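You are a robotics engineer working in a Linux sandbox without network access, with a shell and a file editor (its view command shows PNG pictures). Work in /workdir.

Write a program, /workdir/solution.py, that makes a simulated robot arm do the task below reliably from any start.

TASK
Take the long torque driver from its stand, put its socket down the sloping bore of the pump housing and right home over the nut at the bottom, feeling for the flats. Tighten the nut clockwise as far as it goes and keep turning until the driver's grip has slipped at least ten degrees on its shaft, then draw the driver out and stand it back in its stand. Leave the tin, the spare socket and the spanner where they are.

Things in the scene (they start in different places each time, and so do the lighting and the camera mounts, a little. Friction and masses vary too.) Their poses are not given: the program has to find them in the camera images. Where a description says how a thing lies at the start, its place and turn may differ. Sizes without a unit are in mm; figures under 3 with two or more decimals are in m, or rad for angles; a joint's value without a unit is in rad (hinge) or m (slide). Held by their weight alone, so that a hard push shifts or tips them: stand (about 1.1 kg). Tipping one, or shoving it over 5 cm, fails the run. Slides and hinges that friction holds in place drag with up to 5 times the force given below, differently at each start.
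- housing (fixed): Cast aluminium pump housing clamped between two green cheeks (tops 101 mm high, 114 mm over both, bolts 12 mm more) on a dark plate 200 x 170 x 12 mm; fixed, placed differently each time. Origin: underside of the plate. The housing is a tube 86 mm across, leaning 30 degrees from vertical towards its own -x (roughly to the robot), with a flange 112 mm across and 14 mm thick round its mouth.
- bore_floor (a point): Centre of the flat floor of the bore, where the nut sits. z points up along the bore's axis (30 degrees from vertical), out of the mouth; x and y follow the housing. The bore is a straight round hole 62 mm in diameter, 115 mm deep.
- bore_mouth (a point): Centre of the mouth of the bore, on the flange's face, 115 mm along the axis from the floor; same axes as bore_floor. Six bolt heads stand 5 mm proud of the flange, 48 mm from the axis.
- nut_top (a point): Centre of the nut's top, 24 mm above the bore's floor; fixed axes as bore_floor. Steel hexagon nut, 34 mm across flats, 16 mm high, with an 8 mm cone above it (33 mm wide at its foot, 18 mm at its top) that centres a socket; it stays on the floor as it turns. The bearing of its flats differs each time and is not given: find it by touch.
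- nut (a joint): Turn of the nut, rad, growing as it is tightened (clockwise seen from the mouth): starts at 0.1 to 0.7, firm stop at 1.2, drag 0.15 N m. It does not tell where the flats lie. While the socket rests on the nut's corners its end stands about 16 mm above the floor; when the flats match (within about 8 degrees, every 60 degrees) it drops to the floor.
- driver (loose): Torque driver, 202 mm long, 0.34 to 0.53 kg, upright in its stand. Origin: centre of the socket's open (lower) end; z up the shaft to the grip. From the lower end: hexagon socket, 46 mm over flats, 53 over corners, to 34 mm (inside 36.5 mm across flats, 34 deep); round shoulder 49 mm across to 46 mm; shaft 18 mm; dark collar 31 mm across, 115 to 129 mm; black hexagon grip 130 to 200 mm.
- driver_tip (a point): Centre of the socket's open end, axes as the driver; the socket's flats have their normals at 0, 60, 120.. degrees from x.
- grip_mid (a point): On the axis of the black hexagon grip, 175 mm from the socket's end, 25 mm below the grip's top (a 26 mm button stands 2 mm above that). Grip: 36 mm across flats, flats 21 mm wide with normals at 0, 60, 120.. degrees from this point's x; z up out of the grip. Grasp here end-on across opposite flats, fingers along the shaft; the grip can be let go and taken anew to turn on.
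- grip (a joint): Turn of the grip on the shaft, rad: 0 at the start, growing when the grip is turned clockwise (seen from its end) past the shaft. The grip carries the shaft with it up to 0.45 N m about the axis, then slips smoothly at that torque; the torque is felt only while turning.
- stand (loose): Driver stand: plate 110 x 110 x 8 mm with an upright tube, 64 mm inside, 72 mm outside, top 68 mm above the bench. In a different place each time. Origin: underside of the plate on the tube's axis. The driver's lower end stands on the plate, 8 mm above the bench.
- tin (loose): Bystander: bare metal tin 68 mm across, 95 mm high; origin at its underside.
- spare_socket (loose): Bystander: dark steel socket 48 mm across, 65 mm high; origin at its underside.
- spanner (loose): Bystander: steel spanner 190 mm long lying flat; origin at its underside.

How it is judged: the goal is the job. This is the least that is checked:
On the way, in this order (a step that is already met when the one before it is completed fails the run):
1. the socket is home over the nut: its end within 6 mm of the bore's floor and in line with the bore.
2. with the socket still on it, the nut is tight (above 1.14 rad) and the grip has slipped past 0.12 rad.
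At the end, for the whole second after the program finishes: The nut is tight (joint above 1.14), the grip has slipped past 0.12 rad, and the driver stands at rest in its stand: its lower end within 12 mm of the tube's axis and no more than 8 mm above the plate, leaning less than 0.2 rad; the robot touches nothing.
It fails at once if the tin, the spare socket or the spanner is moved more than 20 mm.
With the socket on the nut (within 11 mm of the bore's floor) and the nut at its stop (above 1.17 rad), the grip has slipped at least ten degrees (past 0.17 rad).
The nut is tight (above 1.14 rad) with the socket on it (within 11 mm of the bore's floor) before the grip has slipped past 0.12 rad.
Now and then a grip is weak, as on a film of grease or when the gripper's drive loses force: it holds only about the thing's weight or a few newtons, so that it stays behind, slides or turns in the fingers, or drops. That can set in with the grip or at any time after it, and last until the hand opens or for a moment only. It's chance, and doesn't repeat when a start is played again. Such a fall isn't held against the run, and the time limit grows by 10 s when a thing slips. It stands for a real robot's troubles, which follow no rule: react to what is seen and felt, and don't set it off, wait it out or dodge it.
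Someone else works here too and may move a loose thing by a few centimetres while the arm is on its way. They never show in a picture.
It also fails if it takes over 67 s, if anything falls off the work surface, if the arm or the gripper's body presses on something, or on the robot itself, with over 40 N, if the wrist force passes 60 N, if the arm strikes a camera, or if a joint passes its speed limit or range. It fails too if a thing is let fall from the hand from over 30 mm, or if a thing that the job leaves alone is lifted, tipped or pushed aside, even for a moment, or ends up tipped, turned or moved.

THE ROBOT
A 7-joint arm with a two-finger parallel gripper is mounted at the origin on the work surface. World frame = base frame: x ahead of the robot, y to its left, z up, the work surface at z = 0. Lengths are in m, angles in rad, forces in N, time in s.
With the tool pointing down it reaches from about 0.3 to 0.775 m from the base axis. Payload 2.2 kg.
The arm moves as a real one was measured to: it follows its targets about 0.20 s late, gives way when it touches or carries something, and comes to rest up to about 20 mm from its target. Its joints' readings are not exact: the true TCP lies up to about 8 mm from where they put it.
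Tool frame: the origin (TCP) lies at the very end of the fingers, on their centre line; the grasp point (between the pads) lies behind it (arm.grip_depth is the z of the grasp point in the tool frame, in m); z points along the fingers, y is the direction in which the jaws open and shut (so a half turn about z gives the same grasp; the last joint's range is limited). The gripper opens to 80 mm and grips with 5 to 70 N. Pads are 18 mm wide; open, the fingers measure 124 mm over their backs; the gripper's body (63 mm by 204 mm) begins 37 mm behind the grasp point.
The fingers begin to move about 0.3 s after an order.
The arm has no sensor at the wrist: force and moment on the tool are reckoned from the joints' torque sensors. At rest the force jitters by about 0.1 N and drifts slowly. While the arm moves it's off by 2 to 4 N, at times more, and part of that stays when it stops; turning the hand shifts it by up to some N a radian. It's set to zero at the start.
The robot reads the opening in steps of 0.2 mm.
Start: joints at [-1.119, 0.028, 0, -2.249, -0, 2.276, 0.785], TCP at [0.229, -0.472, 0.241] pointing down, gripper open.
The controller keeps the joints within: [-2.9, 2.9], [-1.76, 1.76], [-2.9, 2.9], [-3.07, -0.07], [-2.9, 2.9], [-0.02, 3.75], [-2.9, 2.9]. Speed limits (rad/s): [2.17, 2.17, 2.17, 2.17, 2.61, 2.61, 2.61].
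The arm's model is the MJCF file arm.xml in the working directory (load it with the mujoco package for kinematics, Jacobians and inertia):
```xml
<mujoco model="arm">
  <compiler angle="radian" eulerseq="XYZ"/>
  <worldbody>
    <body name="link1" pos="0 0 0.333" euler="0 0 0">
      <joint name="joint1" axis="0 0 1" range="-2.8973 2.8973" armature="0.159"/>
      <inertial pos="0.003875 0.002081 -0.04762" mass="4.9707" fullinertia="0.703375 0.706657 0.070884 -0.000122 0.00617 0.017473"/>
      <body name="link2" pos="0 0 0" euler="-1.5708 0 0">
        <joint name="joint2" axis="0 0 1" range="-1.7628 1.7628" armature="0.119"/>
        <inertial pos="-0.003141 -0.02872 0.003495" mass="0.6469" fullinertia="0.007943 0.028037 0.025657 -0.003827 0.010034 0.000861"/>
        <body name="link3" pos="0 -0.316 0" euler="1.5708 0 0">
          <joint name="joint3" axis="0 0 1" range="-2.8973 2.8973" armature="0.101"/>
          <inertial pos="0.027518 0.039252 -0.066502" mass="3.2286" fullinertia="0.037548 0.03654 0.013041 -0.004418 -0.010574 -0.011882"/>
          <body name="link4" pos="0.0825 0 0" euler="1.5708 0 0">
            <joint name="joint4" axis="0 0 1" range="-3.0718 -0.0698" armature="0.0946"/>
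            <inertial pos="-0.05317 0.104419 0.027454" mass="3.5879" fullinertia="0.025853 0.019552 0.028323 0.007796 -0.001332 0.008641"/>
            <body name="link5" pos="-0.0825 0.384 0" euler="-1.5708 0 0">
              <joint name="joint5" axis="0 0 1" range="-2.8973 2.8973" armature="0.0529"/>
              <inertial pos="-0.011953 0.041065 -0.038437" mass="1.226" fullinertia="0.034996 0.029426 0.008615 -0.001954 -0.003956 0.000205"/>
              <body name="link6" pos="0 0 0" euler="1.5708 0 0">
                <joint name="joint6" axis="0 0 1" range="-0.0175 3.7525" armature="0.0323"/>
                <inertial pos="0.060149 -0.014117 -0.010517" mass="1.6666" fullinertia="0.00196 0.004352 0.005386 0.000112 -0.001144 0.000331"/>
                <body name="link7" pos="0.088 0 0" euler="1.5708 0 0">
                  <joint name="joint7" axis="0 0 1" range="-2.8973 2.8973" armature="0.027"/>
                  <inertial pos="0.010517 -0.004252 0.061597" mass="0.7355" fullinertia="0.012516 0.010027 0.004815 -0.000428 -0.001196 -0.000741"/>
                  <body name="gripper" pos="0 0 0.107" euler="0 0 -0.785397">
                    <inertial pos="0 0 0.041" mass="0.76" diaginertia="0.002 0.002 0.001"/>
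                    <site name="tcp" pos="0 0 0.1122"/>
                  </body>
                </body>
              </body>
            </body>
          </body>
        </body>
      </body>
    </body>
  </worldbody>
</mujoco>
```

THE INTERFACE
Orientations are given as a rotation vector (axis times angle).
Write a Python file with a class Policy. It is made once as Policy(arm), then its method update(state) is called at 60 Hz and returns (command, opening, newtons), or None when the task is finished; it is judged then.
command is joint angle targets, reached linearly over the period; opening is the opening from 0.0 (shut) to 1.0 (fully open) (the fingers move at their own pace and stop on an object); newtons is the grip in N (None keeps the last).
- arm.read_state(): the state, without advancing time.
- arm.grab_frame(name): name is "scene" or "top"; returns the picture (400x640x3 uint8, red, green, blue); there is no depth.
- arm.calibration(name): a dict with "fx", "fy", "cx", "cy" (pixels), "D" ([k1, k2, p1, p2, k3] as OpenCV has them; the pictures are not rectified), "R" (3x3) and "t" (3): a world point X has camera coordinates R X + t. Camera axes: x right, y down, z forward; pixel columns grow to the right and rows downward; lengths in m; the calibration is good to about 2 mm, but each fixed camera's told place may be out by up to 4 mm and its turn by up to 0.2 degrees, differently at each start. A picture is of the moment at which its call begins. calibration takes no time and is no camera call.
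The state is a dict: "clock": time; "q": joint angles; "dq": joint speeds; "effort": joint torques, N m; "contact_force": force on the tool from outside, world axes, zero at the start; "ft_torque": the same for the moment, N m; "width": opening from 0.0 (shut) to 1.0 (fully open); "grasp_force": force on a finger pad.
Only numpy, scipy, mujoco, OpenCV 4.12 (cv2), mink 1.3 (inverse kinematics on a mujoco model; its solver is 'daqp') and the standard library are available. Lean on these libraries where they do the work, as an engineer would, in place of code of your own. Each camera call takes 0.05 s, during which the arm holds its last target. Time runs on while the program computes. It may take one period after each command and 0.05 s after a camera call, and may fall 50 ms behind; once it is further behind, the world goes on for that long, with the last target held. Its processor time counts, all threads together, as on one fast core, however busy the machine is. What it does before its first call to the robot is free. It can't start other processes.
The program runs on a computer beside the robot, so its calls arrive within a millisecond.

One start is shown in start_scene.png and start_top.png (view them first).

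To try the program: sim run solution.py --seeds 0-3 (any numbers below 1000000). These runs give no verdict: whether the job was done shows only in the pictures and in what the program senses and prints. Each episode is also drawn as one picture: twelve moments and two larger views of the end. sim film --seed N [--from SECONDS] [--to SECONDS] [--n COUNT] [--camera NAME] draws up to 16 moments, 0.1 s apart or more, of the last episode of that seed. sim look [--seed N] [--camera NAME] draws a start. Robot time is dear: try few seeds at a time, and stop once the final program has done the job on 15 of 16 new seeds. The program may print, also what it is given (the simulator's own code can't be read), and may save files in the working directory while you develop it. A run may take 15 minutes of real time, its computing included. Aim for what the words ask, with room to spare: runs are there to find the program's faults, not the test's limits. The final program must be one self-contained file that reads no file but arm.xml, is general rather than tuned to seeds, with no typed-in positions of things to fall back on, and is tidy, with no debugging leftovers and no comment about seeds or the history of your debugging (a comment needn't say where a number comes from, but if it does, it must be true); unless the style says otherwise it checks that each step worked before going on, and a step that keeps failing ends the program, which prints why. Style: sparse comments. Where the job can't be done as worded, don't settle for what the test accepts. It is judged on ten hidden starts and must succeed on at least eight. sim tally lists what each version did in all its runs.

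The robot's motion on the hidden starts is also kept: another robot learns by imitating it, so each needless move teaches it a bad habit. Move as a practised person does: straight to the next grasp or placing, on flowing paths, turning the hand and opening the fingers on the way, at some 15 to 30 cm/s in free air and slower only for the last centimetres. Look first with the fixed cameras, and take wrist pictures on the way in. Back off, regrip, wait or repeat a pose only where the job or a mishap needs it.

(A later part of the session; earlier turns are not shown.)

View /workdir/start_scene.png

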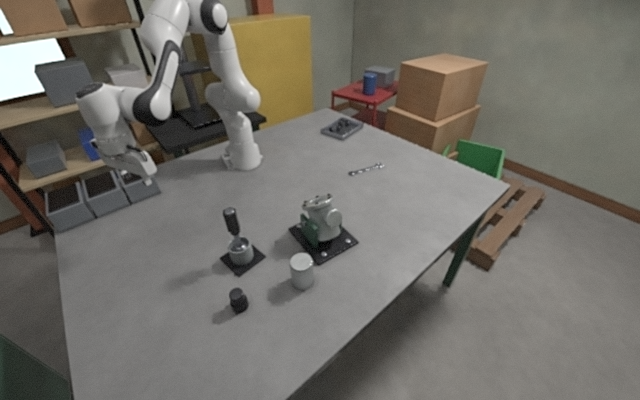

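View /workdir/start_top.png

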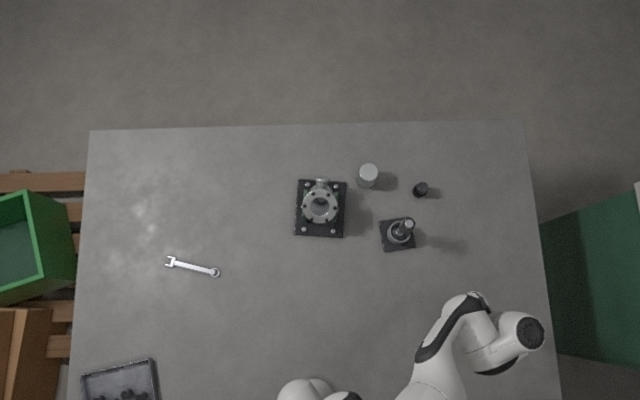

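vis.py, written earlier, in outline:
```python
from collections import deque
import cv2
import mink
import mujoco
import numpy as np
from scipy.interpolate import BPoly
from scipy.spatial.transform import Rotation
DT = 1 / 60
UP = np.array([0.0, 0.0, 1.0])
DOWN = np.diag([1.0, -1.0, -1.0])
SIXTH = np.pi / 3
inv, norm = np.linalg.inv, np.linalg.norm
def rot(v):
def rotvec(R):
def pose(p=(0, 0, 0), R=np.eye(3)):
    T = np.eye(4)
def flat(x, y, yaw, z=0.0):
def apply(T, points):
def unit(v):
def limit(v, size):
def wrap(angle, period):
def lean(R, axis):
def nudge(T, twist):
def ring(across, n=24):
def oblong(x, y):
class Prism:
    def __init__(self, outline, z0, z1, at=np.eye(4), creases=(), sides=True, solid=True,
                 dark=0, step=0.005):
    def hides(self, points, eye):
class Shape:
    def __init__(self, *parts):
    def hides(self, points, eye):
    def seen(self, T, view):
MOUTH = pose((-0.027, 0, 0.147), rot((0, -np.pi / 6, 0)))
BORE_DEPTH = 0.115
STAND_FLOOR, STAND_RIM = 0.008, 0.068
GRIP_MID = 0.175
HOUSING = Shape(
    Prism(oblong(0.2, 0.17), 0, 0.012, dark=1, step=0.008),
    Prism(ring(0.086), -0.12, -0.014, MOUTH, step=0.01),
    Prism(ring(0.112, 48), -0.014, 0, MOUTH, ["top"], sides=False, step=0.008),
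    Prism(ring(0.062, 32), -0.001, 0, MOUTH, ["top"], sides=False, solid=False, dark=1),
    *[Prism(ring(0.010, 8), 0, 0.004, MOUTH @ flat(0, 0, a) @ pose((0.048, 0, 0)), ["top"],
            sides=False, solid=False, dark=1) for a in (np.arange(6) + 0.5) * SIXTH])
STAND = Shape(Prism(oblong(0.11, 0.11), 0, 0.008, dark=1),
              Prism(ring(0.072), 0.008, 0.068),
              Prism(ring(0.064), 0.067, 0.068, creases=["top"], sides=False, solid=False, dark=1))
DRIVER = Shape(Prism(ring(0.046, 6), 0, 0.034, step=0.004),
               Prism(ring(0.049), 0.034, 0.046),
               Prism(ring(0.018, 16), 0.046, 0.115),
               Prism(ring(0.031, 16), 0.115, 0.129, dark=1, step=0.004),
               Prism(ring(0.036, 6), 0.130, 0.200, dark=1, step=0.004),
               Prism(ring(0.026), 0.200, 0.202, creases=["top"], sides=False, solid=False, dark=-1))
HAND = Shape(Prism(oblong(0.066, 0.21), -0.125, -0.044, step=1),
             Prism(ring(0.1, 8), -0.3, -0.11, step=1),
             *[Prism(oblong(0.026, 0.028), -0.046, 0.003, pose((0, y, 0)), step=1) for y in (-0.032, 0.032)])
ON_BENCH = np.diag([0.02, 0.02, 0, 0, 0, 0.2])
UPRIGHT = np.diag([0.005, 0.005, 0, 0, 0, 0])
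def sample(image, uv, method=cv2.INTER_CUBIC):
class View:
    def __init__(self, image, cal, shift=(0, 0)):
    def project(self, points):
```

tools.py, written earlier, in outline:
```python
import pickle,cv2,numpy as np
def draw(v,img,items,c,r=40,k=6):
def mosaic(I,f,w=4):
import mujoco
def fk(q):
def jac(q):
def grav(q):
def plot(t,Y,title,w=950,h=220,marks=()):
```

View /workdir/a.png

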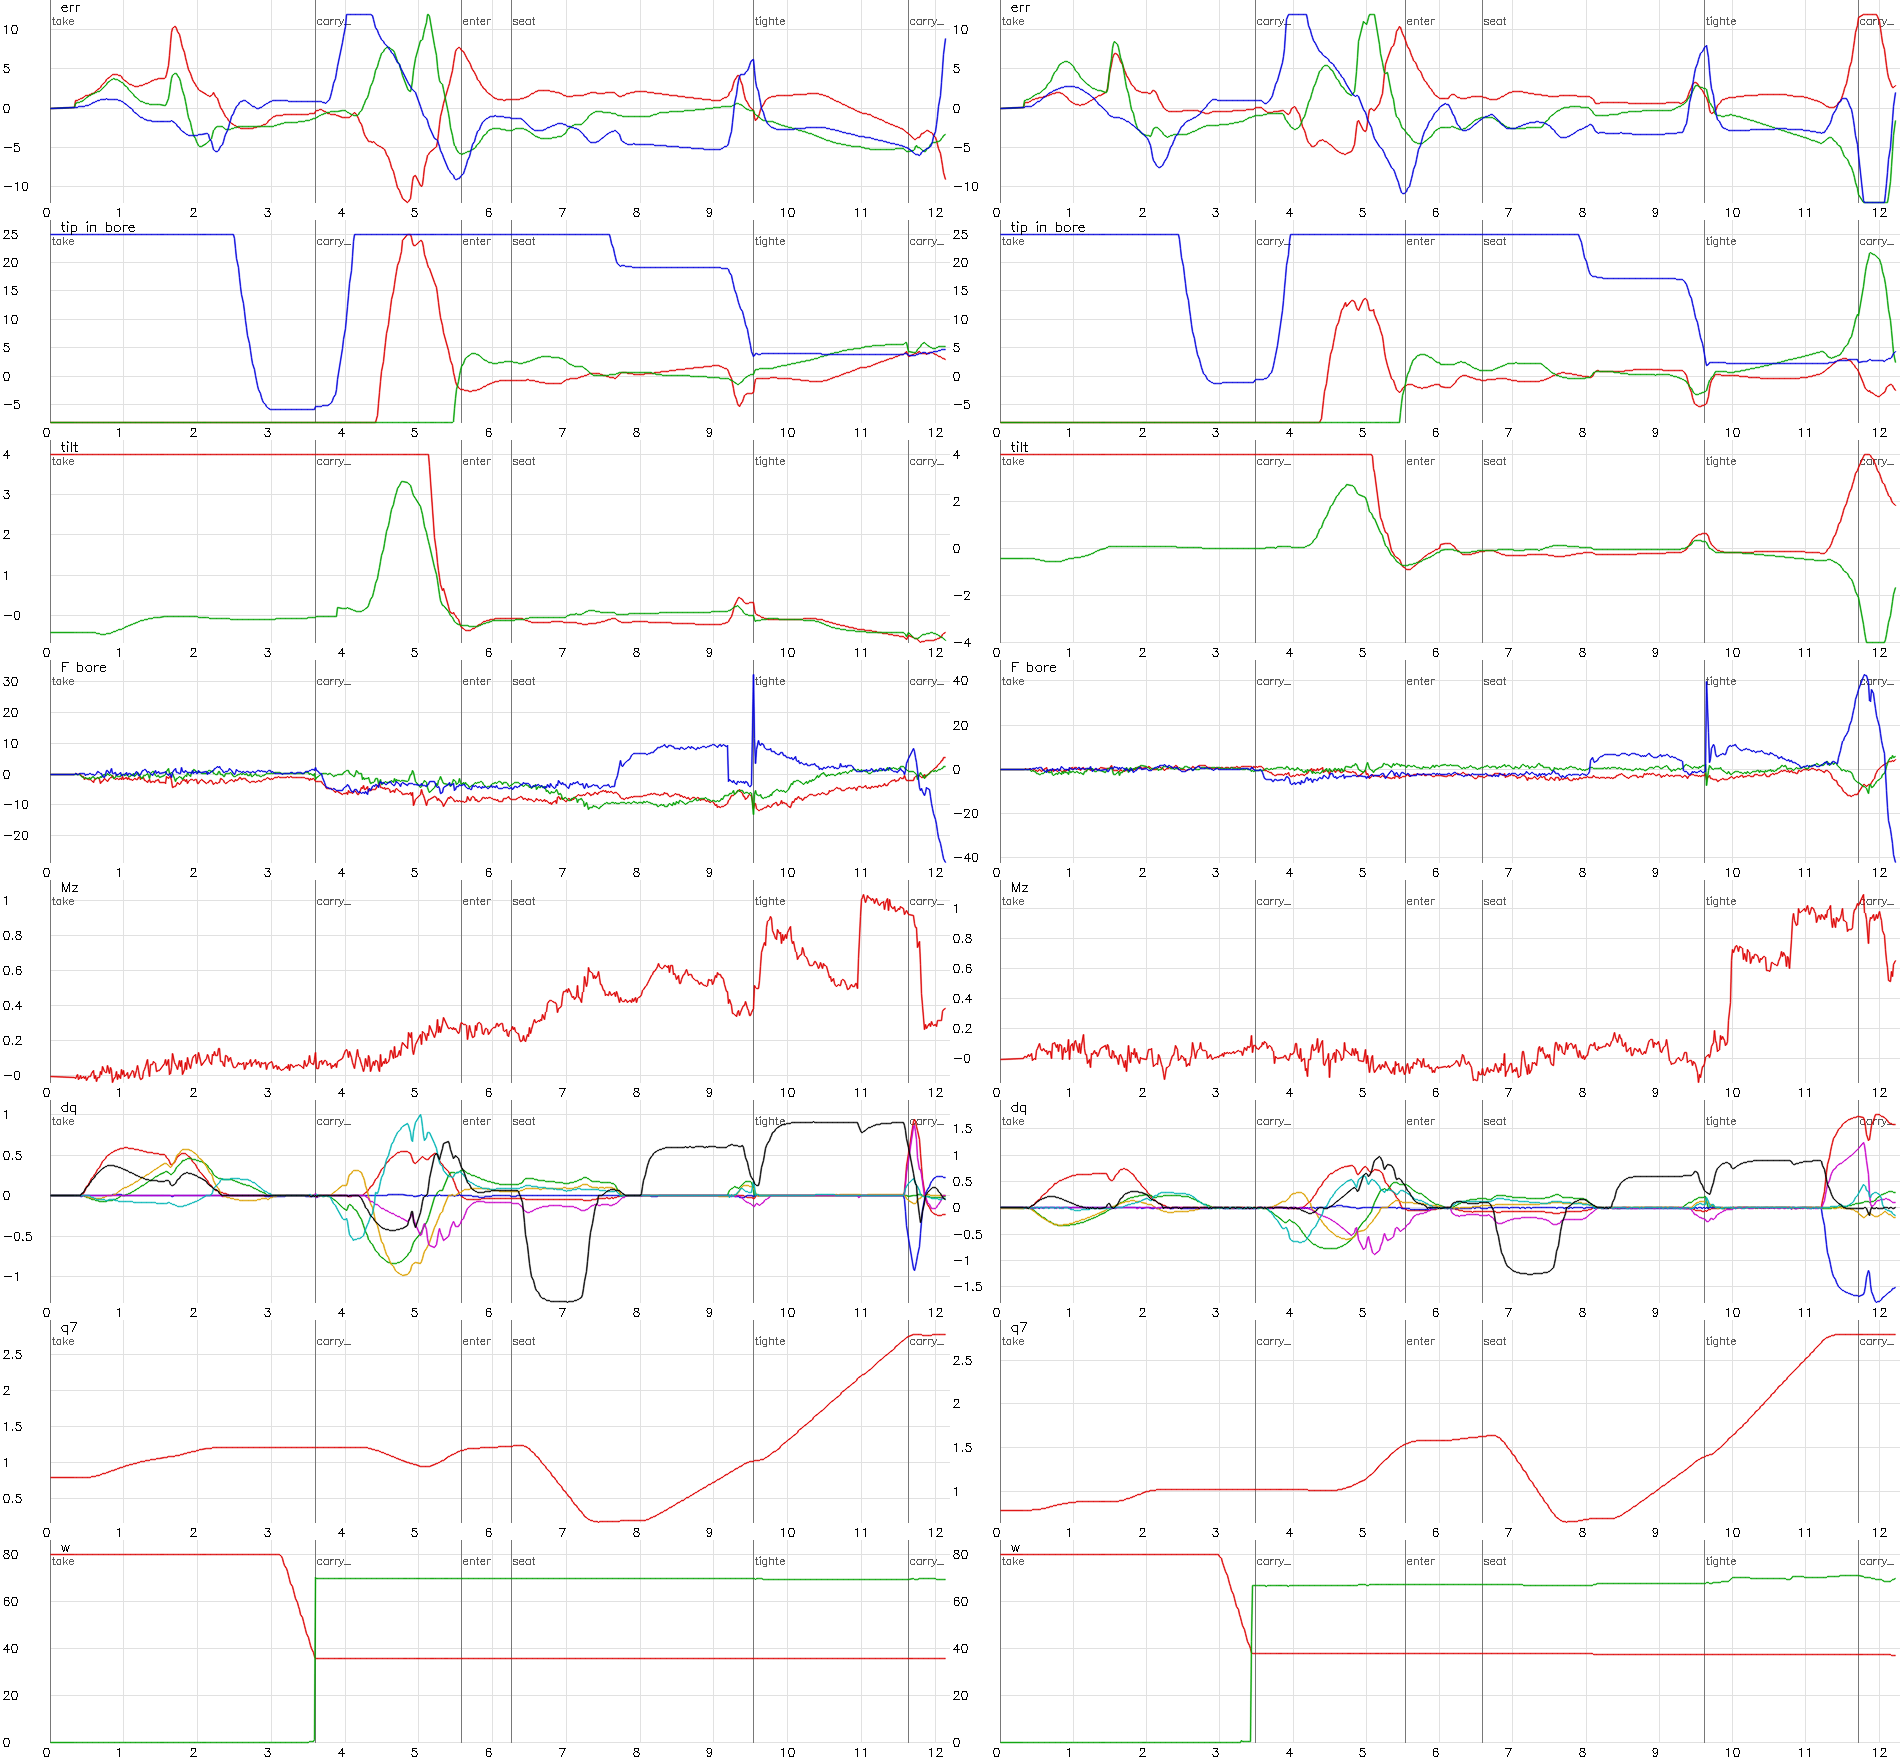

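```bash
cd /workdir; cat > tq.py <<'E'
from vis import *;from tools import *;import sys
KQ=np.diag([40,30,50,25,35,25,10.]);KX=np.diag([400]*3+[15.]*3);DQ=np.diag([4,6,5,5,3,2,1.]);DX=np.diag([37]*3+[2.]*3)
I=[]
for s in sys.argv[1:]:
    d=pickle.load(open(f'data/r{s}.pkl','rb'));L={k:np.array([l[k] for l in d['L']]) for k in d['L'][0]};t=L['clock'];mk={n:x for x,n in d['marks']}
    if 'seat' not in mk: continue
    e=np.array([np.interp(t-.09,t,c) for c in L['cmd'].T]).T-L['q'];f=[]
    for q,dq,x in zip(L['q'],L['dq'],e):
        J=jac(q);f.append(((KQ+J.T@KX@J)@x-(DQ+J.T@DX@J)@dq)[6])
    h=apply(inv(d['bore']),L['driver'][:,:3,3])[:,2]
    m=(t>mk['seat']+.8)&(t<mk.get('carry_to_stand',99)+1.2)
    I.append(plot(t[m],np.c_[(L['ft_torque']*L['driver'][:,:3,2]).sum(1),L['effort'][:,6],f,L['q'][:,6]/2,(h*50).clip(-1,1.5),(L['contact_force']@d['bore'][:3,2]/20)][m].clip(-.8,1.8),s+' ft/effort/spring/q7:2/h*50/F:20',h=500 if len(sys.argv)<6 else 230,marks=d['marks']))
    print(s,L['q'][m][0].round(2))
mosaic(I,'b.png',2)
E
python tq.py 0 2
```

View /workdir/b.png

```text
0 [ 0.08  0.14  0.   -2.29 -0.61  2.9   0.48]
2 [ 0.37 -0.14 -0.   -2.59 -0.86  2.82  0.93]
```

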